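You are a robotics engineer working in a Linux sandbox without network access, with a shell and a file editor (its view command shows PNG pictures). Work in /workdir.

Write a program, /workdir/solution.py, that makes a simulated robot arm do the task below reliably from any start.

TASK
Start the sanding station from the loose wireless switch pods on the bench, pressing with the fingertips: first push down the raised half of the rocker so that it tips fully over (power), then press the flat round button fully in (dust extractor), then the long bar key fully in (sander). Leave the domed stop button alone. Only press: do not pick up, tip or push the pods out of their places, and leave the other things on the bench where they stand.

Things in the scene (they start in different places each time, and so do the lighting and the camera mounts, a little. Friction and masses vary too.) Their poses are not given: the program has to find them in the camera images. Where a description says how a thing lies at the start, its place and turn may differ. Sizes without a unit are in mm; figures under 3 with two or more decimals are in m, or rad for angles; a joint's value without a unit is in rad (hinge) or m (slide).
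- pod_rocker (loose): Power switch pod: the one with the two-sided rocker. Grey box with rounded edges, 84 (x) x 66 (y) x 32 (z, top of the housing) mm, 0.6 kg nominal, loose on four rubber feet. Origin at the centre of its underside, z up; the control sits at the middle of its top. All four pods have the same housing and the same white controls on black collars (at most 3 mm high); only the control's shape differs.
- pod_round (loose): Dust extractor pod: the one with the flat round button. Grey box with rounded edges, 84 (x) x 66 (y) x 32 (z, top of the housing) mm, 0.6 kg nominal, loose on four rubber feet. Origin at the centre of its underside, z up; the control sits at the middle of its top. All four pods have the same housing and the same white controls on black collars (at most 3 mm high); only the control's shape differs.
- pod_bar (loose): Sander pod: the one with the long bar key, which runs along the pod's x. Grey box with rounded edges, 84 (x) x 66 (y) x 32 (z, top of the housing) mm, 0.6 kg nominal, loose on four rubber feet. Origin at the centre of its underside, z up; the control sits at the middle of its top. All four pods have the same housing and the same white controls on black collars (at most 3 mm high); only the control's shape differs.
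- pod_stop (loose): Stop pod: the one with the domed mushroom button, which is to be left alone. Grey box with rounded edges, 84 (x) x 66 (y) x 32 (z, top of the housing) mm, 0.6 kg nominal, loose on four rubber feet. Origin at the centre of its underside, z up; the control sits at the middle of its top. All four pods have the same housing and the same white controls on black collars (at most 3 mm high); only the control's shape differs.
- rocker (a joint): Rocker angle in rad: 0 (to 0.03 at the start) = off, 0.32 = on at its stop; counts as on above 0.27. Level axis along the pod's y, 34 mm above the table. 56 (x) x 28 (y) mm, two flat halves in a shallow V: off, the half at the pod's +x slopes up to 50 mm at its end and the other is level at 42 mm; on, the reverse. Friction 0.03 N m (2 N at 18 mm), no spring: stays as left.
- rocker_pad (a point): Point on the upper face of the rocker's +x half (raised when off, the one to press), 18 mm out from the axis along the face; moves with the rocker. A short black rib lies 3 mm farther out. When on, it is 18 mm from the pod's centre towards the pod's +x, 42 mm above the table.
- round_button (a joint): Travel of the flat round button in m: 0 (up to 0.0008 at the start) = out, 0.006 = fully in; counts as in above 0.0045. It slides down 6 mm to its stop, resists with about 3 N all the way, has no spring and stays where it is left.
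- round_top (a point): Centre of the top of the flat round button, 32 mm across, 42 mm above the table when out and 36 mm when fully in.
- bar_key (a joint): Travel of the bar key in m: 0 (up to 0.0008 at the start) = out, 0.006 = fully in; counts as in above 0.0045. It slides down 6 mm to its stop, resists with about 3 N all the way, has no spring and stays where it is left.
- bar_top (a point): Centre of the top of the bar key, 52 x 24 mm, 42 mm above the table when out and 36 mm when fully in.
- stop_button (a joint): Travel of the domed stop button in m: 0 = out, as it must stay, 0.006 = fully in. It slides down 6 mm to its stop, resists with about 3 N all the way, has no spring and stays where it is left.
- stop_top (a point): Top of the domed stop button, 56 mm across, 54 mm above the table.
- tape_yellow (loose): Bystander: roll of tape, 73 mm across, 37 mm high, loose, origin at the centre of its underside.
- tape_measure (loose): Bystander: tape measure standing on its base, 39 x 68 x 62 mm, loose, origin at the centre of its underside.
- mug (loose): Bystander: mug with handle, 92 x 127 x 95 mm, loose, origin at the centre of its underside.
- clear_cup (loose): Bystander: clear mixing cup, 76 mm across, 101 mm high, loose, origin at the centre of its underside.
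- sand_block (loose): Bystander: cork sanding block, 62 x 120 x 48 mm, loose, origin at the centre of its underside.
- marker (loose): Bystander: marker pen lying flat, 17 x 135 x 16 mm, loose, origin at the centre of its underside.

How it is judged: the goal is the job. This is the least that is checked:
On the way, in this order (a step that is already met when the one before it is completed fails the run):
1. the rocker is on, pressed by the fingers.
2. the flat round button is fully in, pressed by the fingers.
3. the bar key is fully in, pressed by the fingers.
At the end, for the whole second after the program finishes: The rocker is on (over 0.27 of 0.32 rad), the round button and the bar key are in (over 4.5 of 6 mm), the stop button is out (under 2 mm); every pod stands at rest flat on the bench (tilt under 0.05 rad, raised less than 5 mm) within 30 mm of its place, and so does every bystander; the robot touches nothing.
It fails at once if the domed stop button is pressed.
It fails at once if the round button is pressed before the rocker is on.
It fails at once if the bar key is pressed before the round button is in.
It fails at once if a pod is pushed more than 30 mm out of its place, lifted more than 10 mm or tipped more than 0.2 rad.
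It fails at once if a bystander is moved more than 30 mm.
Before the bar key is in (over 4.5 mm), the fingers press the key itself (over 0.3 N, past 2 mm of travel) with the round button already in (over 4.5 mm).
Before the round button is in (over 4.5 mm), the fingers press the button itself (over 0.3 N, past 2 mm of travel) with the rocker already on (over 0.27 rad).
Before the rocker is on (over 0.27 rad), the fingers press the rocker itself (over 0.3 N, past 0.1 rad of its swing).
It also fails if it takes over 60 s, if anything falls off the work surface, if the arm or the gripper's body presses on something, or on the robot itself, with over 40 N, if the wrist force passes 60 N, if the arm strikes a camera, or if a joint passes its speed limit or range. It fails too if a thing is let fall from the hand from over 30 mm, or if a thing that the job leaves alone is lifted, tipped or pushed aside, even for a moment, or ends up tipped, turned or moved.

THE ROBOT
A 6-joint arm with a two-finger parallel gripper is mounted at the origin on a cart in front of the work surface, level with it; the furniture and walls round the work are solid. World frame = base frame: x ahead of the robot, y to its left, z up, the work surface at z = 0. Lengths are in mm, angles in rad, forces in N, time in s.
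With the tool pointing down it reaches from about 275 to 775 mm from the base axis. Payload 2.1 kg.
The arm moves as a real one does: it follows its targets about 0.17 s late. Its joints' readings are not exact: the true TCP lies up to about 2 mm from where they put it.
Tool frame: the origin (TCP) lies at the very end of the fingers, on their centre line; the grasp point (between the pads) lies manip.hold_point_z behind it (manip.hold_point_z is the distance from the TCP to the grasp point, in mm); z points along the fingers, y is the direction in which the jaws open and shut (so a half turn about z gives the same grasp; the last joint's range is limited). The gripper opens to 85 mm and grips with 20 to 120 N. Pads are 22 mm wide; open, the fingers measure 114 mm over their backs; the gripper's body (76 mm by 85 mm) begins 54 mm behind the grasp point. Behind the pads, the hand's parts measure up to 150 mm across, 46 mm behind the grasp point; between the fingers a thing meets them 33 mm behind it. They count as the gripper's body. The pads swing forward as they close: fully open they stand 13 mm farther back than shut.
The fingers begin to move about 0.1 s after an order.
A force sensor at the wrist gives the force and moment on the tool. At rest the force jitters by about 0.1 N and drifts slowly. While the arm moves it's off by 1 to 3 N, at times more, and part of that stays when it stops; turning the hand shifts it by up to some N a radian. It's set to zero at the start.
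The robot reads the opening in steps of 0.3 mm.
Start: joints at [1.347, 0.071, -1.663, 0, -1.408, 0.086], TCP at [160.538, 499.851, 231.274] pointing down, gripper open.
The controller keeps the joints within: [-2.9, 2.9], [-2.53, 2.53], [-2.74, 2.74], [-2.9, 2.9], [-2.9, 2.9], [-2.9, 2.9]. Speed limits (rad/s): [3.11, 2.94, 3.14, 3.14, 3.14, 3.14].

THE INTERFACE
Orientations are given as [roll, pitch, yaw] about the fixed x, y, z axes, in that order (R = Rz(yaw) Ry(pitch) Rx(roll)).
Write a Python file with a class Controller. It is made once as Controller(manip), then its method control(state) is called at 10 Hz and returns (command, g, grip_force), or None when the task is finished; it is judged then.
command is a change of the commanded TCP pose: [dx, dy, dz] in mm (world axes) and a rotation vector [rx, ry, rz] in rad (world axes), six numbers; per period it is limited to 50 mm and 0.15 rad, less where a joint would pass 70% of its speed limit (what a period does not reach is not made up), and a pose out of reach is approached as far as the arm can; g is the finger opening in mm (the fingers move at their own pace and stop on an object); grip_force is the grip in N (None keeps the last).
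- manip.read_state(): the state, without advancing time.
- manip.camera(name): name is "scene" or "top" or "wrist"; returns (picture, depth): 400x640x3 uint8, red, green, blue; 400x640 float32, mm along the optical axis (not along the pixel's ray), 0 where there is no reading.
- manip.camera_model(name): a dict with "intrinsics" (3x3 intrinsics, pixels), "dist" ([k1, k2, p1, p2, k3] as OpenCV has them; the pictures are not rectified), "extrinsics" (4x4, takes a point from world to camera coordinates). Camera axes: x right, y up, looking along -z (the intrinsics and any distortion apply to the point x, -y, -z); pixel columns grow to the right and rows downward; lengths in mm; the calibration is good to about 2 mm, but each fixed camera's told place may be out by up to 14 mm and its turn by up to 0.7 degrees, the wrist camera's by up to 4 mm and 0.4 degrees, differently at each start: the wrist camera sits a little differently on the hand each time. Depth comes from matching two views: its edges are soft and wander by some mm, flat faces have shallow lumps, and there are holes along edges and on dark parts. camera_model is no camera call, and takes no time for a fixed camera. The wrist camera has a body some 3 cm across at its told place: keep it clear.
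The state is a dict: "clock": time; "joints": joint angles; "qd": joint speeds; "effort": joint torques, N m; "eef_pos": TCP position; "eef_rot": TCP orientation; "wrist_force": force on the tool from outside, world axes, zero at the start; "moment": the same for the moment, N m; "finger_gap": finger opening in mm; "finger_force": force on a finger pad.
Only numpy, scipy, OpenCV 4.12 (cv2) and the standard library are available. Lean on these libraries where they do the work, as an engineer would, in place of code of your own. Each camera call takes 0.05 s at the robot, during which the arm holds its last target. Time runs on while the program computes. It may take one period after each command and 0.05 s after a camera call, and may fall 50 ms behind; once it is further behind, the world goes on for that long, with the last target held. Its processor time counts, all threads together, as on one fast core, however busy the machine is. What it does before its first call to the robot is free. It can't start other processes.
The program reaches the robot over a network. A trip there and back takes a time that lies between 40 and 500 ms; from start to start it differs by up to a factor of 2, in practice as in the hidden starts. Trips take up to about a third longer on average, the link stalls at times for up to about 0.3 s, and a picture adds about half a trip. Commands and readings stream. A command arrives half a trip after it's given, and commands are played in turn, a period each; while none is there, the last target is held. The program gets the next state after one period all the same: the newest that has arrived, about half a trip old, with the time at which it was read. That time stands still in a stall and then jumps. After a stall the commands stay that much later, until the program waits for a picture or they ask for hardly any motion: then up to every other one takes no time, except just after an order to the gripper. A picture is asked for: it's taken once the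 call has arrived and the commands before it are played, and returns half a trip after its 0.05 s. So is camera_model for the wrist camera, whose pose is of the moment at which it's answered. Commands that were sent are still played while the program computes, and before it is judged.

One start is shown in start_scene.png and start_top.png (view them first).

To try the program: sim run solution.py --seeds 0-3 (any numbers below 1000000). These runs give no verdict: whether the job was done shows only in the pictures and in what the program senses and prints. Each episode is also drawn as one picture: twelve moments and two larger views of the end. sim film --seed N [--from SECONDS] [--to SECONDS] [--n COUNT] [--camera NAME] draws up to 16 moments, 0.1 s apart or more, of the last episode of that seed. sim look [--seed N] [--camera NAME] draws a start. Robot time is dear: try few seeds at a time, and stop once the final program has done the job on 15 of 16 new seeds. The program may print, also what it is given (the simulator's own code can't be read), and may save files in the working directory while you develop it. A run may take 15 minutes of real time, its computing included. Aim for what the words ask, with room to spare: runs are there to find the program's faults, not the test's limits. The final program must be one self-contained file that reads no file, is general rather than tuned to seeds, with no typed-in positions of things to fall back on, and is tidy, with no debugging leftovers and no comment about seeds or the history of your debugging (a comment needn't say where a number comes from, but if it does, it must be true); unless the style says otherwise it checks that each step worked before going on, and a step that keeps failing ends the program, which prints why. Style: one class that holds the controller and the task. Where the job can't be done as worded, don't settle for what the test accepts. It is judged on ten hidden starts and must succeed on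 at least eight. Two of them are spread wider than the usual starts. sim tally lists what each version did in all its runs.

View /workdir/start_scene.png

View /workdir/start_top.png

```bash
cd /workdir; ls -la; sim --help; sim run --help; sim look --help; sim film --help; nproc; python3 -V
```

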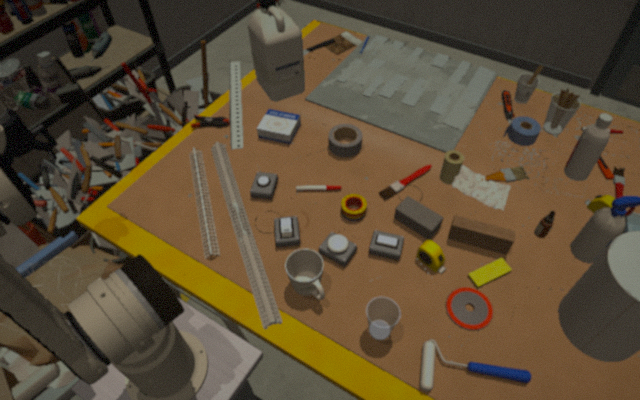

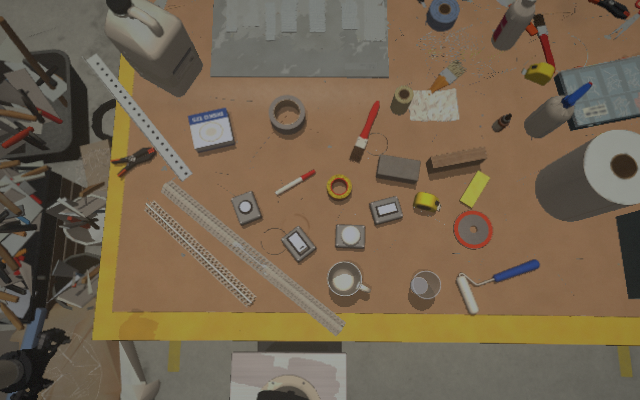

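```text
total 792
drwxr-xr-x  3 agent agent   4096 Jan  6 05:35 .
drwxr-xr-x 23 root  root    4096 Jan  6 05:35 ..
drwxr-xr-x  2 agent agent   4096 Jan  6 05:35 pics
-rw-r--r--  1 agent agent 452596 Jan  1  1970 start_scene.png
-rw-r--r--  1 agent agent 343236 Jan  1  1970 start_top.png
usage: sim [-h] {run,look,film,tally} ...

positional arguments:
  {run,look,film,tally}

options:
  -h, --help            show this help message and exit
usage: sim run [-h] [--seeds SEEDS] [--film] program

positional arguments:
  program

options:
  -h, --help     show this help message and exit
  --seeds SEEDS
  --film
usage: sim look [-h] [--seed SEED] [--camera CAMERA]

options:
  -h, --help       show this help message and exit
  --seed SEED
  --camera CAMERA
usage: sim film [-h] [--seed SEED] [--from START] [--to STOP] [--n N]
                [--camera CAMERA]

options:
  -h, --help       show this help message and exit
  --seed SEED
  --from START
  --to STOP
  --n N
  --camera CAMERA
4
Python 3.13.15
```

```bash
cd /workdir; ls -la . pics; sim tally; mkdir -p data; cat > probe.py <<'E'
import numpy as np, pickle, time, os
class Controller:
    def __init__(s, manip):
        s.m=manip; s.n=0
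    def control(s, st):
        np.set_printoptions(precision=3, suppress=True)
        print(st, s.m.hold_point_z)
        d={'st':st}
        for c in ['top','scene','wrist']:
            d[c]=(s.m.camera(c), s.m.camera_model(c))
            print(c, d[c][1], s.m.read_state()['clock'])
        k=len(os.listdir('/workdir/data'))
        pickle.dump(d,open('/workdir/data/p%d.pkl'%k,'wb'))
        return None
E
sim run probe.py --seeds 0; ls data pics
```

```text
.:
total 792
drwxr-xr-x  3 agent agent   4096 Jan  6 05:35 .
drwxr-xr-x 23 root  root    4096 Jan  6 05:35 ..
drwxr-xr-x  2 agent agent   4096 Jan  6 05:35 pics
-rw-r--r--  1 agent agent 452596 Jan  1  1970 start_scene.png
-rw-r--r--  1 agent agent 343236 Jan  1  1970 start_top.png

pics:
total 8
drwxr-xr-x 2 agent agent 4096 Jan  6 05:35 .
drwxr-xr-x 3 agent agent 4096 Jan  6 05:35 ..
no runs yet
seed 0: ran (2.53 s)
  peaks (forces smoothed over 0.04 s; joint_speed as a share of its limit): {'wrist_N': 0.02, 'joint_speed': 0.0}
  printed:
    {'clock': 0.0, 'joints': array([ 1.346,  0.071, -1.664,  0.   , -1.408,  0.086]), 'qd': array([ 0.   , -0.   , -0.001, -0.   , -0.001,  0.   ]), 'effort': array([  0.045, -24.034,  21.394,  -0.845,  -0.003,   0.023]), 'eef_pos': array([160.474, 499.66 , 230.873]), 'eef_rot': array([-3.142,  0.001,  1.26 ]), 'wrist_force': array([0., 0., 0.]), 'moment': array([-0.   , -0.001,  0.   ]), 'finger_force': 0.0, 'finger_gap': 85.425} 18.700000000000003
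    top {'intrinsics': array([[463.908,   0.   , 322.232],
           [  0.   , 463.908, 205.354],
           [  0.   ,   0.   ,   1.   ]]), 'dist': array([0.032, 0.   , 0.   , 0.   , 0.   ]), 'extrinsics': array([[   -0.003,    -1.   ,     0.002,   -81.666],
           [    0.984,    -0.003,     0.18 ,  -572.076],
           [   -0.18 ,     0.002,     0.984, -1276.753],
           [    0.   ,     0.   ,     0.   ,     1.   ]])} 0.2333
    scene {'intrinsics': array([[446.694,   0.   , 325.443],
           [  0.   , 446.694, 204.162],
           [  0.   ,   0.   ,   1.   ]]), 'dist': array([-0.041,  0.   ,  0.   ,  0.   ,  0.   ]), 'extrinsics': array([[    0.48 ,    -0.877,    -0.028,  -355.33 ],
           [    0.697,     0.362,     0.619,  -371.105],
           [   -0.532,    -0.317,     0.785, -1004.778],
           [    0.   ,     0.   ,     0.   ,     1.   ]])} 0.5667
    wrist {'intrinsics': array([[290.464,   0.   , 315.644],
           [  0.   , 290.464, 203.158],
           [  0.   ,   0.   ,   1.   ]]), 'dist': array([-0.049,  0.   ,  0.   ,  0.   ,  0.   ]), 'extrinsics': array([[   0.952,   -0.305,    0.   ,   23.177],
           [   0.29 ,    0.903,   -0.317, -457.209],
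           [   0.097,    0.302,    0.948, -546.108],
           [   0.   ,    0.   ,    0.   ,    1.   ]])} 1.125
1 run
data:
p0.pkl

pics:
```

```bash
cd /workdir; cat > v.py <<'E'
import pickle,numpy as np,cv2
from scipy.spatial.transform import Rotation as R
np.set_printoptions(precision=3,suppress=True)
d=pickle.load(open('data/p0.pkl','rb'))
st=d['st']
T=np.eye(4);T[:3,:3]=R.from_euler('xyz',st['eef_rot']).as_matrix();T[:3,3]=st['eef_pos']
for c in ['top','scene','wrist']:
    print(c,np.linalg.inv(d[c][1]['extrinsics']))
print(np.linalg.inv(T)@np.linalg.inv(d['wrist'][1]['extrinsics']))
def cloud(dep,m):
    u,v=np.meshgrid(np.arange(640.),np.arange(400.))
    p=cv2.undistortPoints(np.stack([u,v],-1).reshape(-1,1,2),m['intrinsics'],m['dist']).reshape(400,640,2)
    P=np.stack([p[...,0]*dep,-p[...,1]*dep,-dep],-1)
    E=np.linalg.inv(m['extrinsics'])
    return P@E[:3,:3].T+E[:3,3]
rows=[]
for c in ['top','scene','wrist']:
    (im,dep),m=d[c]
    P=cloud(dep,m)
    z=cv2.applyColorMap(np.clip((P[...,2]+20)*255/100,0,255).astype(np.uint8),cv2.COLORMAP_TURBO);z[dep==0]=0
    rows.append(np.hstack([im[...,::-1],z]))
cv2.imwrite('a.png',np.vstack(rows))
cv2.imwrite('b.png',cv2.resize(np.vstack([rows[0][150:310,200:460],rows[0][150:310,840:1100]]),None,fx=4,fy=4,interpolation=cv2.INTER_CUBIC))
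E
python3 v.py
```

View /workdir/a.png

View /workdir/b.png

```text
top [[  -0.003    0.984   -0.18   332.357]
 [  -1.      -0.003    0.002  -80.406]
 [   0.002    0.18     0.984 1359.085]
 [   0.       0.       0.       1.   ]]
scene [[   0.48     0.697   -0.532 -105.496]
 [  -0.877    0.362   -0.317 -495.619]
 [  -0.028    0.619    0.785 1008.36 ]
 [   0.       0.       0.       1.   ]]
wrist [[  0.952   0.29    0.097 163.287]
 [ -0.305   0.903   0.302 585.017]
 [  0.     -0.317   0.948 372.699]
 [  0.      0.      0.      1.   ]]
[[   0.       0.949    0.317   82.014]
 [   1.      -0.      -0.     -23.427]
 [  -0.       0.317   -0.949 -141.892]
 [   0.       0.       0.       1.   ]]
```

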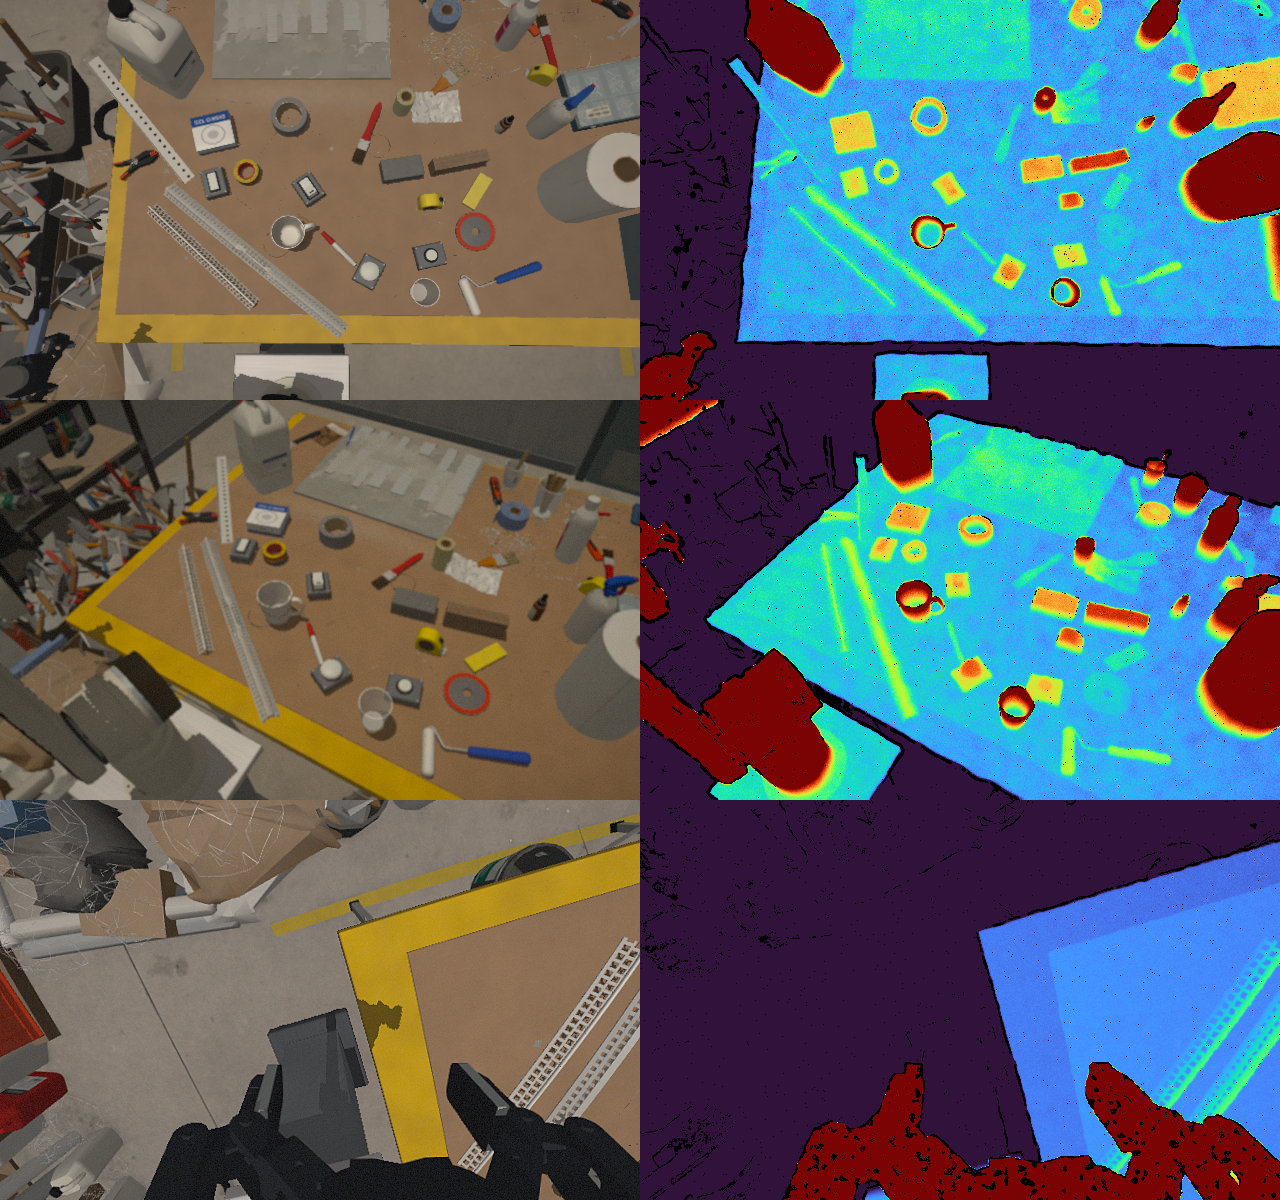

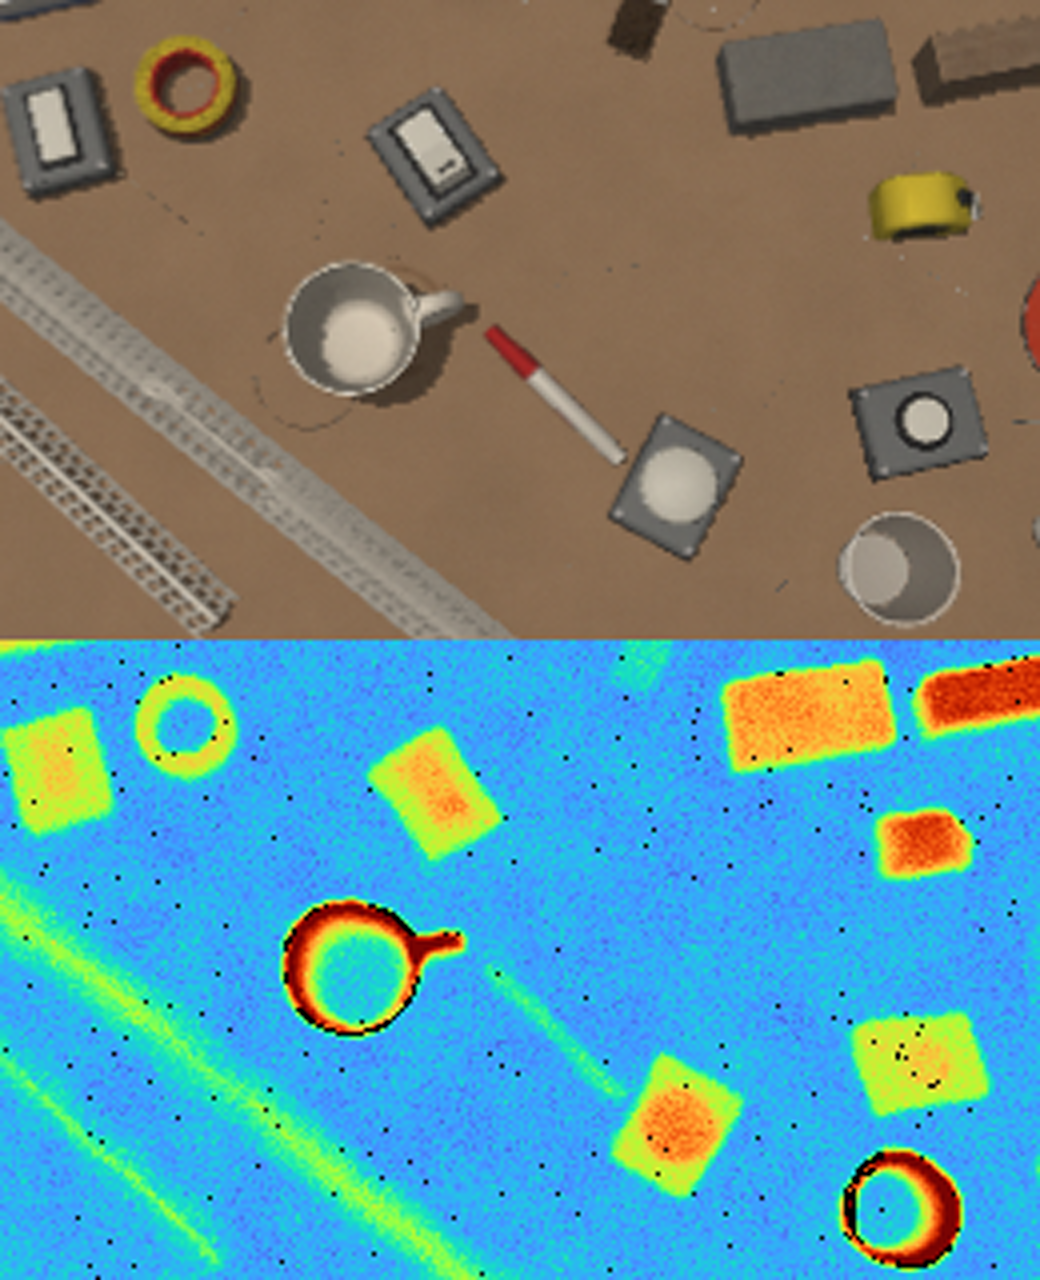

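```bash
cd /workdir; for s in 1 2 3 4 5 6 7 8 9 10 11 12; do sim look --seed $s --camera top; done; ls pics .
```

```text
picture: /workdir/pics/look_1.png
picture: /workdir/pics/look_2.png
picture: /workdir/pics/look_3.png
picture: /workdir/pics/look_4.png
picture: /workdir/pics/look_5.png
picture: /workdir/pics/look_6.png
picture: /workdir/pics/look_7.png
picture: /workdir/pics/look_8.png
picture: /workdir/pics/look_9.png
picture: /workdir/pics/look_10.png
picture: /workdir/pics/look_11.png
picture: /workdir/pics/look_12.png
.:
a.png
b.png
data
pics
probe.py
start_scene.png
start_top.png
v.py

pics:
look_1.png
look_10.png
look_11.png
look_12.png
look_2.png
look_3.png
look_4.png
look_5.png
look_6.png
look_7.png
look_8.png
look_9.png
```

```bash
cd /workdir; python3 -c "
import cv2,numpy as np
I=[cv2.imread('pics/look_%d.png'%i) for i in range(1,13)]
print(I[0].shape)
I=[i[60:350,120:600] for i in I]
cv2.imwrite('a.png',np.vstack([np.hstack(I[k:k+3]) for k in range(0,12,3)]))"
```

View /workdir/a.png

```text
(400, 640, 3)
```

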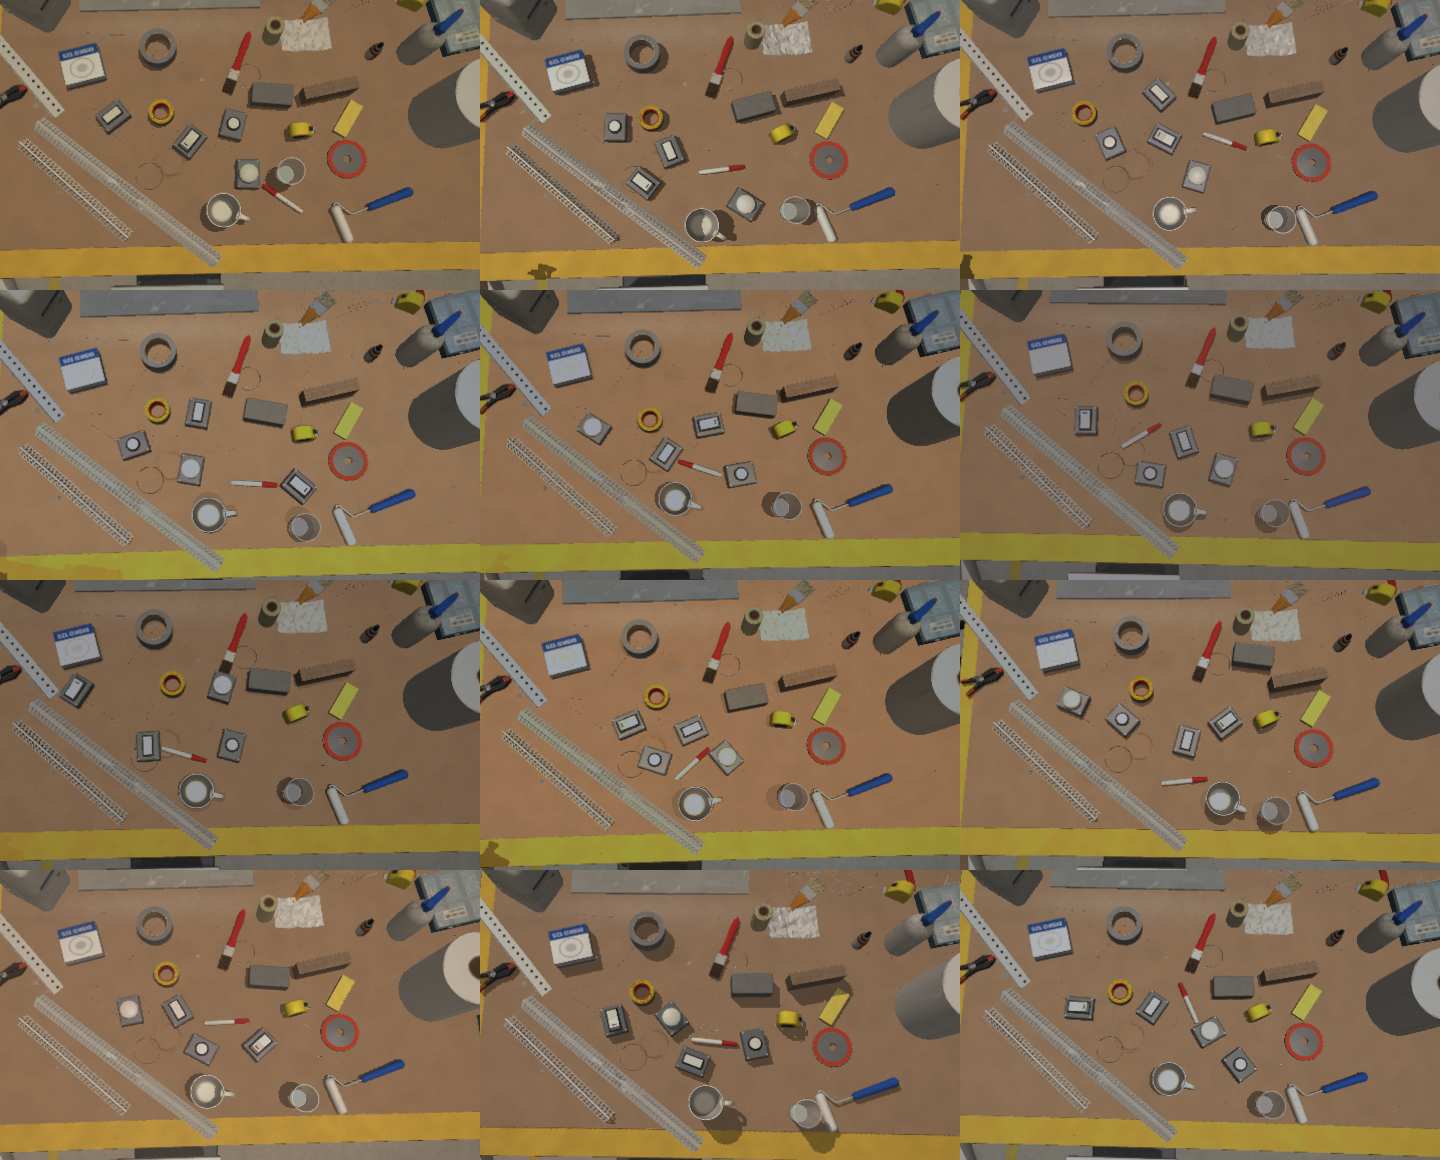

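```bash
cd /workdir; cat > probe2.py <<'E'
import numpy as np, pickle, cv2, os
from scipy import ndimage
from scipy.spatial.transform import Rotation as R
def cloud(dep,m):
    u,v=np.meshgrid(np.arange(640.),np.arange(400.))
    p=cv2.undistortPoints(np.stack([u,v],-1).reshape(-1,1,2),m['intrinsics'],m['dist']).reshape(400,640,2)
    P=np.stack([p[...,0]*dep,-p[...,1]*dep,-dep],-1)
    E=np.linalg.inv(m['extrinsics'])
    return P@E[:3,:3].T+E[:3,3]
def find(dep,m):
    P=cloud(dep,m)[dep>0]
    P=P[(P[:,0]>150)&(np.hypot(P[:,0],P[:,1])<880)]
    A=np.c_[P[:,:2],np.ones(len(P))];c=np.zeros(3)
    for tol in (30,15,8,4,3):
        k=abs(P[:,2]-A@c)<tol;c=np.linalg.lstsq(A[k],P[k,2],rcond=None)[0]
    P[:,2]-=A@c
    o=np.array([150,-880]);ij=np.round((P[:,:2]-o)/3).astype(int)
    H=np.full(ij.max(0)+1,-1e4,np.float32);np.maximum.at(H,tuple(ij.T),P[:,2])
    H=H[tuple(ndimage.distance_transform_edt(H==-1e4,return_distances=False,return_indices=True))]
    g=np.arange(-22,23)*3.;X,Y=np.meshgrid(g,g,indexing='ij');S=[]
    for a in np.arange(18)*np.pi/18:
        d=np.maximum(abs(X*np.cos(a)+Y*np.sin(a))-42,abs(-X*np.sin(a)+Y*np.cos(a))-33)
        i=(d<-3).astype('f4');r=((d>4)&(d<12)).astype('f4')
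        S.append(cv2.filter2D(((H>22)&(H<58)).astype('f4'),-1,i/i.sum())-cv2.filter2D((H>20).astype('f4'),-1,r/r.sum()))
    S=np.max(S,0);out=[]
    for _ in range(8):
        i,j=np.unravel_index(S.argmax(),S.shape);out.append((S[i,j],o+3*np.array([i,j])));cv2.circle(S,(int(j),int(i)),20,0,-1)
    return out
class Controller:
    def __init__(s, manip):
        s.m=manip; s.g=s.run(); s.log=[]; s.d={'w':[],'log':s.log}
    def control(s, st):
        s.st=st
        c=next(s.g,None)
        if c is None:
            pickle.dump(s.d,open('/workdir/data/q%d.pkl'%len(os.listdir('/workdir/data')),'wb'));return None
        s.log.append((st,s.p.copy()))
        return c,0,40
    def step(s,p):
        d=p-s.p;s.p=p.copy();return [d[0],d[1],d[2],0,0,d[3]]
    def wait(s,n):
        for _ in range(n): yield s.step(s.p)
    def move(s,p,v=25):
        pol=lambda p:np.array([np.hypot(*p[:2]),np.arctan2(p[1],p[0]),p[2],p[3]])
        a,b=pol(s.p),pol(p);n=int(max(np.linalg.norm((p-s.p)[:3])/v,abs(p[3]-s.p[3])/.08))+3
        for k in range(1,n+1):
            q=a+(b-a)*(1-np.cos(np.pi*k/n))/2
            yield s.step(np.array([q[0]*np.cos(q[1]),q[0]*np.sin(q[1]),q[2],q[3]]))
        yield from s.wait(9)
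    def snap(s):
        s.d['w'].append((s.m.camera('wrist'),s.m.camera_model('wrist'),s.m.read_state()))
    def run(s):
        np.set_printoptions(precision=2, suppress=True)
        s.p=np.r_[s.st['eef_pos'],s.st['eef_rot'][2]]
        s.d['top']=(s.m.camera('top'),s.m.camera_model('top'))
        s.snap()
        c=find(s.d['top'][0][1],s.d['top'][1]);print(c)
        for _,xy in sorted(c[:4],key=lambda c:-c[1][1]):
            a=np.arctan2(xy[1],xy[0]);u=np.array([np.cos(a),np.sin(a)])
            yield from s.move(np.r_[xy-25*u,140,a]);s.snap()
        (im,dep),m,_=s.d['w'][-1];P=cloud(dep,m)
        k=(np.linalg.norm(P[...,:2]-xy,axis=-1)<45)&(P[...,2]>38)&(P[...,2]<50);xy=np.median(P[k],0)[:2];print(xy)
        yield from s.move(np.r_[xy,140,a])
        yield from s.move(np.r_[xy,47,a],12);s.snap()
        f0=s.st['wrist_force'][2]
        while s.st['wrist_force'][2]-f0<14 and s.p[2]>31:
            yield s.step(s.p-[0,0,.15,0])
        yield from s.wait(8)
        yield from s.move(np.r_[xy,140,a])
        yield from s.move(np.r_[xy-25*u,140,a]);s.snap()
E
python3 -c "
import probe2,pickle
d=pickle.load(open('data/p0.pkl','rb'));print(probe2.find(d['top'][0][1],d['top'][1]))"; sim run probe2.py --seeds 0; ls data
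```

```text
[(np.float32(0.99235183), array([648, 236])), (np.float32(0.9827255), array([ 387, -214])), (np.float32(0.97578114), array([ 432, -391])), (np.float32(0.9681036), array([627, -43])), (np.float32(0.7701863), array([ 693, -337])), (np.float32(0.59793854), array([ 684, -277])), (np.float32(0.5911708), array([681, 143])), (np.float32(0.548223), array([771, 260]))]
seed 0: ran (31.41 s, 0.31 s of it while the program computed)
  peaks (forces smoothed over 0.04 s; joint_speed as a share of its limit): {'wrist_N': 21.33, 'joint_speed': 0.21}
  printed:
    [(np.float32(0.99235183), array([648, 236])), (np.float32(0.9827255), array([ 387, -214])), (np.float32(0.97578114), array([ 432, -391])), (np.float32(0.9681036), array([627, -43])), (np.float32(0.7701863), array([ 693, -337])), (np.float32(0.59793854), array([ 684, -277])), (np.float32(0.5911708), array([681, 143])), (np.float32(0.548223), array([771, 260]))]
    [ 424.3 -391.2]
seed 0 drawn, picture: /workdir/pics/film_2_0.png
1 run
p0.pkl
q1.pkl
```

```bash
cd /workdir; cat > v.py <<'E'
import pickle,numpy as np,cv2
from probe2 import *
np.set_printoptions(precision=3,suppress=True,linewidth=200)
d=pickle.load(open('data/q1.pkl','rb'))
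rows=[]
for (im,dep),m,st in d['w']:
    T=np.eye(4);T[:3,:3]=R.from_euler('xyz',st['eef_rot']).as_matrix();T[:3,3]=st['eef_pos']
    X=np.linalg.inv(T)@np.linalg.inv(m['extrinsics']);print(X[:3,3],R.from_matrix(X[:3,:3]).as_rotvec(),st['eef_pos'],st['eef_rot'],st['joints'],st['finger_gap'])
    P=cloud(dep,m)
    z=cv2.applyColorMap(np.clip((P[...,2]+5)*255/65,0,255).astype(np.uint8),cv2.COLORMAP_TURBO);z[dep==0]=0
    rows.append(cv2.resize(np.hstack([im[100:340,220:460,::-1],z[100:340,220:460]]),None,fx=1.8,fy=1.8))
cv2.imwrite('a.png',np.hstack([np.vstack(rows[1:4]),np.vstack(rows[4:7])]))
for i,(st,p) in enumerate(d['log']):
    if i<45 or p[2]<50: print(i,round(st['clock'],2),p,st['eef_pos'],st['wrist_force'])
E
python3 v.py
```

View /workdir/a.png

```text
[  82.015  -23.429 -141.904] [2.047 2.047 0.332] [160.474 499.655 230.862] [-3.142  0.001  1.26 ] [ 1.346  0.071 -1.664  0.    -1.408  0.086] 85.425
[  82.017  -23.431 -141.903] [2.047 2.047 0.332] [624.563 227.655 140.397] [-3.142  0.     0.349] [ 0.418  0.527 -1.298  0.    -1.317  0.068] 0.0
[  82.021  -23.417 -141.906] [2.047 2.047 0.332] [602.122 -41.107 140.398] [ 3.142  0.    -0.068] [ 0.007  0.354 -1.523 -0.    -1.265  0.076] 0.0
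[  82.016  -23.425 -141.898] [2.047 2.047 0.333] [ 365.185 -201.729  140.403] [ 3.142 -0.    -0.505] [-0.396 -0.179 -2.089 -0.    -1.231  0.109] 0.0
[  82.018  -23.425 -141.906] [2.047 2.047 0.333] [ 413.515 -374.044  140.405] [ 3.142 -0.    -0.736] [-0.654  0.227 -1.676 -0.    -1.238  0.082] 0.0
[  82.019  -23.421 -141.906] [2.047 2.047 0.332] [ 424.36  -391.011   47.398] [-3.142  0.    -0.736] [-0.666  0.388 -1.68   0.    -1.074  0.07 ] 0.0
[  82.016  -23.428 -141.902] [2.047 2.047 0.333] [ 405.839 -374.229  140.399] [-3.142  0.    -0.736] [-0.663  0.212 -1.693  0.    -1.236  0.073] 0.0
0 0.0 [162.605 499.599 230.484   1.256] [160.474 499.66  230.873] [0. 0. 0.]
1 1.18 [168.971 499.366 229.324   1.244] [160.469 499.656 230.866] [ 0.057 -0.275 -0.173]
2 1.27 [179.497 498.806 227.414   1.225] [160.471 499.655 230.86 ] [ 0.1   -0.098  0.038]
3 1.4 [194.044 497.673 224.785   1.199] [160.535 499.636 230.87 ] [ 0.025  0.475 -0.373]
4 1.48 [212.406 495.651 221.483   1.166] [161.398 499.443 230.802] [-0.363  0.099 -0.013]
5 1.59 [234.295 492.374 217.565   1.127] [166.646 499.519 230.204] [-0.895  0.912  0.5  ]
6 1.71 [259.333 487.461 213.096   1.082] [175.887 499.066 228.401] [ 0.082  0.428 -0.278]
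7 1.77 [287.048 480.553 208.154   1.032] [181.945 498.705 227.255] [-0.996  1.369 -0.596]
8 1.9 [316.876 471.347 202.824   0.979] [199.242 497.45  224.411] [ 0.143 -0.071 -0.022]
9 1.99 [348.174 459.637 197.196   0.922] [216.46  495.366 221.275] [-0.08   0.903  0.157]
10 2.08 [380.243 445.345 191.367   0.864] [234.644 492.511 217.938] [-0.455  0.092 -0.487]
11 2.2 [412.355 428.546 185.436   0.805] [265.938 486.138 212.33 ] [-2.242 -0.33   0.257]
12 2.29 [443.792 409.483 179.506   0.745] [291.492 479.465 207.748] [0.995 1.29  0.694]
13 2.39 [473.881 388.559 173.677   0.687] [321.296 469.973 202.393] [-0.847 -0.853 -1.01 ]
14 2.47 [502.028 366.331 168.049   0.63 ] [344.604 461.208 198.167] [-0.027  0.969  0.162]
15 2.6 [527.749 343.475 162.718   0.577] [387.046 442.087 190.382] [-0.629 -1.404 -0.418]
16 2.7 [550.677 320.753 157.776   0.527] [418.873 424.865 184.425] [ 0.093  1.698 -1.758]
17 2.76 [570.576 298.969 153.308   0.483] [437.109 413.79  180.951] [ 2.307  2.673 -2.135]
18 2.91 [587.323 278.922 149.389   0.443] [481.852 382.482 172.173] [ 1.514 -1.083 -0.647]
19 2.98 [600.89  261.363 146.087   0.41 ] [500.343 367.633 168.412] [ 1.323 -0.477  0.163]
20 3.1 [611.317 246.958 143.459   0.384] [532.077 339.164 161.726] [2.156 1.779 0.831]
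21 3.18 [618.679 236.257 141.548   0.365] [550.814 320.335 157.601] [ 0.459 -1.235 -0.982]
22 3.3 [623.057 229.669 140.389   0.353] [573.423 295.274 152.396] [ 1.177 -1.441 -0.707]
23 3.4 [624.509 227.445 140.      0.349] [588.841 276.476 148.664] [-0.269 -1.417  0.773]
24 3.5 [624.509 227.445 140.      0.349] [601.619 259.846 145.578] [ 1.719  0.099 -1.342]
25 3.59 [624.509 227.445 140.      0.349] [610.771 247.212 143.297] [ 0.387 -0.084 -0.301]
26 3.67 [624.509 227.445 140.      0.349] [616.34  239.327 142.003] [ 0.346 -0.849 -0.579]
27 3.81 [624.509 227.445 140.      0.349] [622.403 230.653 140.744] [ 0.996 -1.093 -0.667]
28 3.89 [624.509 227.445 140.      0.349] [623.669 228.941 140.576] [ 0.76  -0.576 -0.473]
29 4.01 [624.509 227.445 140.      0.349] [624.146 228.527 140.693] [ 0.474 -0.015 -0.098]
30 4.1 [624.509 227.445 140.      0.349] [624.268 228.439 140.727] [ 0.323 -0.415 -0.085]
31 4.2 [624.509 227.445 140.      0.349] [624.369 228.22  140.639] [ 0.477 -0.235  0.129]
32 4.28 [624.509 227.445 140.      0.349] [624.418 228.046 140.544] [ 0.683 -0.262  0.169]
33 4.41 [625.041 223.351 140.      0.343] [624.5   227.828 140.457] [ 0.54  -0.048 -0.186]
34 5.04 [626.452 211.32  140.      0.325] [624.558 227.662 140.399] [ 0.234 -0.606 -0.208]
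35 5.12 [628.235 192.093 140.      0.297] [624.564 227.652 140.393] [ 0.122 -0.317 -0.282]
36 5.21 [629.693 166.87  140.      0.259] [624.561 227.651 140.396] [ 0.457 -0.282 -0.391]
37 5.35 [630.126 137.249 140.      0.214] [625.247 225.525 140.228] [0.722 0.62  0.6  ]
38 5.44 [629.02  105.111 140.      0.166] [625.801 218.642 139.687] [0.078 0.22  0.395]
39 5.54 [626.189  72.471 140.      0.115] [627.179 204.222 139.758] [0.448 0.583 1.044]
40 5.64 [621.84   41.307 140.      0.066] [628.968 183.086 140.177] [-0.888 -0.043 -0.031]
41 5.75 [616.537  13.409 140.      0.022] [630.258 154.442 140.425] [ 1.193 -1.416  0.913]
42 5.85 [611.086  -9.744 140.     -0.016] [630.146 124.255 140.513] [ 1.278 -1.128 -0.56 ]
43 5.93 [606.374 -27.031 140.     -0.045] [628.833  97.662 140.585] [3.121 0.18  1.888]
44 6.04 [603.185 -37.69  140.     -0.062] [625.429  63.126 140.712] [ 2.291 -1.303  0.829]
117 15.04 [ 424.299 -391.203   49.276   -0.736] [ 424.458 -391.086  103.496] [-0.679 -1.868  0.039]
118 15.12 [ 424.299 -391.203   47.      -0.736] [ 424.364 -391.023   91.69 ] [-0.32  -1.055  0.045]
119 15.22 [ 424.299 -391.203   47.      -0.736] [ 424.263 -390.935   78.965] [ 0.927 -1.469 -0.552]
120 15.31 [ 424.299 -391.203   47.      -0.736] [ 424.181 -390.871   67.526] [-0.479 -1.567 -1.017]
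121 15.43 [ 424.299 -391.203   47.      -0.736] [ 424.102 -390.803   55.588] [ 0.921 -1.73  -0.585]
122 15.52 [ 424.299 -391.203   47.      -0.736] [ 424.089 -390.805   50.833] [-0.328 -1.852 -0.233]
123 15.62 [ 424.299 -391.203   47.      -0.736] [ 424.269 -390.95    48.371] [ 1.419 -1.388 -0.208]
124 15.73 [ 424.299 -391.203   47.      -0.736] [ 424.537 -391.158   48.087] [ 1.206 -1.352  0.005]
125 15.83 [ 424.299 -391.203   47.      -0.736] [ 424.588 -391.197   48.01 ] [ 1.02  -1.231  0.015]
126 15.94 [ 424.299 -391.203   47.      -0.736] [ 424.52  -391.14    47.795] [ 0.877 -1.082 -0.18 ]
127 16.04 [ 424.299 -391.203   47.      -0.736] [ 424.445 -391.083   47.61 ] [ 0.925 -1.594 -0.062]
128 16.13 [ 424.299 -391.203   46.85    -0.736] [ 424.412 -391.05    47.518] [ 0.724 -1.322 -0.07 ]
129 16.84 [ 424.299 -391.203   46.7     -0.736] [ 424.359 -391.011   47.406] [ 0.955 -1.202 -0.206]
130 16.95 [ 424.299 -391.203   46.55    -0.736] [ 424.359 -391.012   47.398] [ 0.828 -1.3    0.016]
131 17.07 [ 424.299 -391.203   46.4     -0.736] [ 424.36  -391.018   47.395] [ 0.784 -1.436 -0.189]
132 17.15 [ 424.299 -391.203   46.25    -0.736] [ 424.38  -391.038   47.328] [ 0.466 -1.443 -0.065]
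133 17.23 [ 424.299 -391.203   46.1     -0.736] [ 424.37  -391.017   47.211] [ 0.7   -1.606  0.156]
134 17.37 [ 424.299 -391.203   45.95    -0.736] [ 424.346 -391.004   47.004] [ 0.654 -1.41  -0.211]
135 17.47 [ 424.299 -391.203   45.8     -0.736] [ 424.347 -391.003   46.847] [ 0.776 -1.797 -0.143]
136 17.54 [ 424.299 -391.203   45.65    -0.736] [ 424.35  -391.008   46.749] [ 0.746 -1.587  0.041]
137 17.62 [ 424.299 -391.203   45.5     -0.736] [ 424.354 -391.007   46.646] [ 0.652 -1.574 -0.472]
138 17.76 [ 424.299 -391.203   45.35    -0.736] [ 424.359 -391.01    46.451] [ 0.324 -1.546 -0.236]
139 17.86 [ 424.299 -391.203   45.2     -0.736] [ 424.36  -391.023   46.313] [ 0.593 -1.226 -0.556]
140 17.96 [ 424.299 -391.203   45.05    -0.736] [ 424.354 -391.014   46.151] [ 0.525 -1.45  -0.338]
141 18.07 [ 424.299 -391.203   44.9     -0.736] [ 424.348 -391.015   45.994] [ 0.524 -1.169  0.056]
142 18.12 [ 424.299 -391.203   44.75    -0.736] [ 424.36  -391.015   45.919] [ 0.753 -1.33  -0.176]
143 18.26 [ 424.299 -391.203   44.6     -0.736] [ 424.359 -391.019   45.71 ] [ 0.571 -1.611 -0.124]
144 18.34 [ 424.299 -391.203   44.45    -0.736] [ 424.354 -391.016   45.582] [ 0.628 -1.797 -0.257]
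145 18.38 [ 424.299 -391.203   44.3     -0.736] [ 424.363 -391.012   45.534] [ 0.52  -1.414  0.034]
146 18.55 [ 424.299 -391.203   44.15    -0.736] [ 424.36  -391.013   45.265] [ 0.649 -1.553 -0.014]
147 18.67 [ 424.299 -391.203   44.      -0.736] [ 424.36  -391.011   45.095] [ 0.402 -1.676 -0.219]
148 18.76 [ 424.299 -391.203   43.85    -0.736] [ 424.361 -391.012   44.957] [ 0.446 -1.519 -0.047]
149 18.87 [ 424.299 -391.203   43.7     -0.736] [ 424.359 -391.018   44.793] [ 0.659 -1.511 -0.142]
150 18.96 [ 424.299 -391.203   43.55    -0.736] [ 424.36  -391.011   44.654] [ 0.658 -1.734 -0.017]
151 19.04 [ 424.299 -391.203   43.4     -0.736] [ 424.359 -391.016   44.53 ] [ 0.534 -1.841 -0.26 ]
152 19.13 [ 424.299 -391.203   43.25    -0.736] [ 424.357 -391.021   44.396] [ 0.848 -1.792 -0.101]
153 19.26 [ 424.299 -391.203   43.1     -0.736] [ 424.352 -391.015   44.201] [ 0.496 -1.522 -0.197]
154 19.34 [ 424.299 -391.203   42.95    -0.736] [ 424.355 -391.018   44.077] [ 0.599 -1.567 -0.418]
155 19.47 [ 424.299 -391.203   42.8     -0.736] [ 424.359 -391.019   43.9  ] [ 0.338 -1.69  -0.161]
156 19.55 [ 424.299 -391.203   42.65    -0.736] [ 424.354 -391.016   43.766] [ 0.643 -1.693 -0.46 ]
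157 19.67 [ 424.299 -391.203   42.5     -0.736] [ 424.35  -391.01    43.586] [ 0.52  -1.238 -0.241]
158 19.73 [ 424.299 -391.203   42.35    -0.736] [ 424.358 -391.013   43.494] [ 0.772 -1.494  0.226]
159 19.87 [ 424.299 -391.203   42.2     -0.736] [ 424.358 -391.011   43.292] [ 0.644 -1.91  -0.042]
160 19.97 [ 424.299 -391.203   42.05    -0.736] [ 424.353 -391.011   43.141] [ 0.905 -1.717  0.22 ]
161 20.05 [ 424.299 -391.203   41.9     -0.736] [ 424.356 -391.012   43.016] [ 0.526 -1.535 -0.201]
162 20.16 [ 424.299 -391.203   41.75    -0.736] [ 424.353 -391.014   42.854] [ 0.91  -1.376  0.04 ]
163 20.26 [ 424.299 -391.203   41.6     -0.736] [ 424.357 -391.014   42.702] [ 0.854 -1.257  0.134]
164 20.33 [ 424.299 -391.203   41.45    -0.736] [ 424.356 -391.015   42.594] [ 0.741 -1.378  0.086]
165 20.47 [ 424.299 -391.203   41.3     -0.736] [ 424.353 -391.016   42.394] [ 0.662 -1.717 -0.024]
166 20.56 [ 424.299 -391.203   41.15    -0.736] [ 424.358 -391.011   42.251] [ 0.909 -1.544 -0.019]
167 20.66 [ 424.299 -391.203   41.      -0.736] [ 424.351 -391.016   42.101] [ 0.859 -1.514 -0.281]
168 20.74 [ 424.299 -391.203   40.85    -0.736] [ 424.355 -391.012   41.979] [ 0.628 -1.541 -0.304]
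169 20.87 [ 424.299 -391.203   40.7     -0.736] [ 424.358 -391.013   41.79 ] [ 0.775 -1.375 -0.095]
170 20.93 [ 424.299 -391.203   40.55    -0.736] [ 424.362 -391.014   41.71 ] [ 0.626 -1.445 -0.212]
171 21.06 [ 424.299 -391.203   40.4     -0.736] [ 424.355 -391.017   41.506] [ 0.727 -1.67   0.052]
172 21.16 [ 424.299 -391.203   40.25    -0.736] [ 424.356 -391.016   41.442] [ 0.527 -1.249  2.176]
173 21.25 [ 424.299 -391.203   40.1     -0.736] [ 424.368 -391.023   41.418] [ 0.185 -0.746  2.72 ]
174 21.32 [ 424.299 -391.203   39.95    -0.736] [ 424.38  -391.031   41.33 ] [-0.272 -0.229  2.403]
175 21.46 [ 424.299 -391.203   39.8     -0.736] [ 424.382 -391.027   40.998] [-0.041 -0.287  2.643]
176 21.54 [ 424.299 -391.203   39.65    -0.736] [ 424.374 -391.026   40.833] [-0.135 -0.562  2.957]
177 21.63 [ 424.299 -391.203   39.5     -0.736] [ 424.369 -391.03    40.683] [ 0.13  -0.659  2.57 ]
178 21.75 [ 424.299 -391.203   39.35    -0.736] [ 424.374 -391.016   40.484] [ 0.046 -0.022  2.573]
179 21.87 [ 424.299 -391.203   39.2     -0.736] [ 424.375 -391.024   40.314] [ 0.373 -0.481  3.115]
180 21.96 [ 424.299 -391.203   39.05    -0.736] [ 424.369 -391.023   40.169] [ 0.294 -0.375  2.779]
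181 22.06 [ 424.299 -391.203   38.9     -0.736] [ 424.377 -391.026   40.027] [ 0.012 -0.597  2.95 ]
182 22.15 [ 424.299 -391.203   38.75    -0.736] [ 424.377 -391.02    39.897] [-0.26  -0.534  2.646]
183 22.15 [ 424.299 -391.203   38.6     -0.736] [ 424.377 -391.02    39.897] [-0.26  -0.534  2.646]
184 22.36 [ 424.299 -391.203   38.45    -0.736] [ 424.376 -391.017   39.592] [-0.128 -0.397  2.951]
185 22.46 [ 424.299 -391.203   38.3     -0.736] [ 424.37  -391.026   39.439] [ 0.054 -0.391  2.708]
186 22.56 [ 424.299 -391.203   38.15    -0.736] [ 424.381 -391.023   39.288] [ 0.079 -0.884  2.836]
187 22.67 [ 424.299 -391.203   38.      -0.736] [ 424.366 -391.02    39.063] [-0.225 -1.002  2.825]
188 22.77 [ 424.299 -391.203   37.85    -0.736] [ 424.375 -391.02    38.91 ] [ 0.013 -0.884  2.867]
189 22.86 [ 424.299 -391.203   37.7     -0.736] [ 424.365 -391.019   38.793] [ 0.388 -0.573  2.65 ]
190 22.96 [ 424.299 -391.203   37.55    -0.736] [ 424.362 -391.018   38.663] [-0.322 -0.447  2.675]
191 23.07 [ 424.299 -391.203   37.4     -0.736] [ 424.362 -391.023   38.519] [-0.288 -0.988  2.957]
192 23.17 [ 424.299 -391.203   37.25    -0.736] [ 424.368 -391.017   38.359] [ 0.032 -0.841  2.745]
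193 23.23 [ 424.299 -391.203   37.1     -0.736] [ 424.371 -391.016   38.268] [-0.042 -0.925  3.061]
194 23.36 [ 424.299 -391.203   36.95    -0.736] [ 424.368 -391.026   38.078] [ 0.116 -0.847  2.876]
195 23.44 [ 424.299 -391.203   36.8     -0.736] [ 424.374 -391.024   37.96 ] [-0.147 -0.563  2.679]
196 23.55 [ 424.299 -391.203   36.65    -0.736] [ 424.371 -391.013   37.789] [ 0.102 -0.804  2.977]
197 23.66 [ 424.299 -391.203   36.5     -0.736] [ 424.364 -391.013   37.619] [-0.114 -1.02   2.673]
198 23.76 [ 424.299 -391.203   36.35    -0.736] [ 424.363 -391.024   37.477] [ 0.091 -1.031  2.836]
199 23.87 [ 424.299 -391.203   36.2     -0.736] [ 424.356 -391.021   37.317] [-0.216 -0.893  2.742]
200 23.95 [ 424.299 -391.203   36.05    -0.736] [ 424.373 -391.01    37.19 ] [ 0.291 -1.086  2.663]
201 24.06 [ 424.299 -391.203   35.9     -0.736] [ 424.362 -391.018   37.02 ] [-0.054 -1.099  2.428]
202 24.06 [ 424.299 -391.203   35.75    -0.736] [ 424.362 -391.018   37.02 ] [-0.054 -1.099  2.428]
203 24.06 [ 424.299 -391.203   35.6     -0.736] [ 424.362 -391.018   37.02 ] [-0.054 -1.099  2.428]
204 24.34 [ 424.299 -391.203   35.45    -0.736] [ 424.373 -391.021   36.606] [ 0.101 -1.572  2.866]
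205 24.46 [ 424.299 -391.203   35.3     -0.736] [ 424.365 -391.015   36.474] [ 0.012 -1.45   2.721]
206 24.5 [ 424.299 -391.203   35.15    -0.736] [ 424.364 -391.02    36.42 ] [ 0.006 -1.471  2.693]
207 24.63 [ 424.299 -391.203   35.      -0.736] [ 424.364 -391.017   36.188] [-0.011 -1.005  2.557]
208 24.74 [ 424.299 -391.203   34.85    -0.736] [ 424.366 -391.017   36.013] [-0.295 -1.384  2.925]
209 24.87 [ 424.299 -391.203   34.7     -0.736] [ 424.369 -391.018   35.825] [-0.117 -1.143  2.701]
210 24.95 [ 424.299 -391.203   34.55    -0.736] [ 424.362 -391.011   35.696] [ 0.071 -1.181  2.668]
211 25.07 [ 424.299 -391.203   34.4     -0.736] [ 424.362 -391.023   35.53 ] [ 0.078 -0.949  2.856]
212 25.13 [ 424.299 -391.203   34.25    -0.736] [ 424.367 -391.024   35.442] [-0.148 -0.868  3.836]
213 25.23 [ 424.299 -391.203   34.1     -0.736] [ 424.373 -391.023   35.422] [-0.4   -0.66   5.155]
214 25.32 [ 424.299 -391.203   33.95    -0.736] [ 424.376 -391.03    35.393] [-0.773 -0.31   6.886]
215 25.45 [ 424.299 -391.203   33.8     -0.736] [ 424.384 -391.042   35.369] [-1.256  0.165  8.93 ]
216 25.56 [ 424.299 -391.203   33.65    -0.736] [ 424.398 -391.053   35.352] [-1.798  0.726 10.327]
217 25.65 [ 424.299 -391.203   33.5     -0.736] [ 424.401 -391.051   35.328] [-1.895  0.811 12.059]
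218 25.76 [ 424.299 -391.203   33.35    -0.736] [ 424.406 -391.061   35.304] [-2.318  1.367 13.758]
219 25.78 [ 424.299 -391.203   33.35    -0.736] [ 424.406 -391.057   35.293] [-2.254  1.552 14.137]
220 25.78 [ 424.299 -391.203   33.35    -0.736] [ 424.406 -391.057   35.293] [-2.254  1.552 14.137]
221 26.03 [ 424.299 -391.203   33.35    -0.736] [ 424.428 -391.081   35.251] [-3.23   2.117 18.175]
222 26.16 [ 424.299 -391.203   33.35    -0.736] [ 424.429 -391.082   35.225] [-3.694  2.361 19.263]
223 26.27 [ 424.299 -391.203   33.35    -0.736] [ 424.433 -391.089   35.213] [-3.93   2.598 20.454]
224 26.32 [ 424.299 -391.203   33.35    -0.736] [ 424.434 -391.092   35.214] [-3.985  2.68  20.373]
225 26.43 [ 424.299 -391.203   33.35    -0.736] [ 424.441 -391.092   35.215] [-3.973  2.904 20.356]
226 26.56 [ 424.299 -391.203   33.35    -0.736] [ 424.441 -391.087   35.212] [-3.999  3.346 20.297]
227 26.64 [ 424.299 -391.203   38.631   -0.736] [ 424.436 -391.09    35.209] [-3.887  2.716 20.34 ]
```

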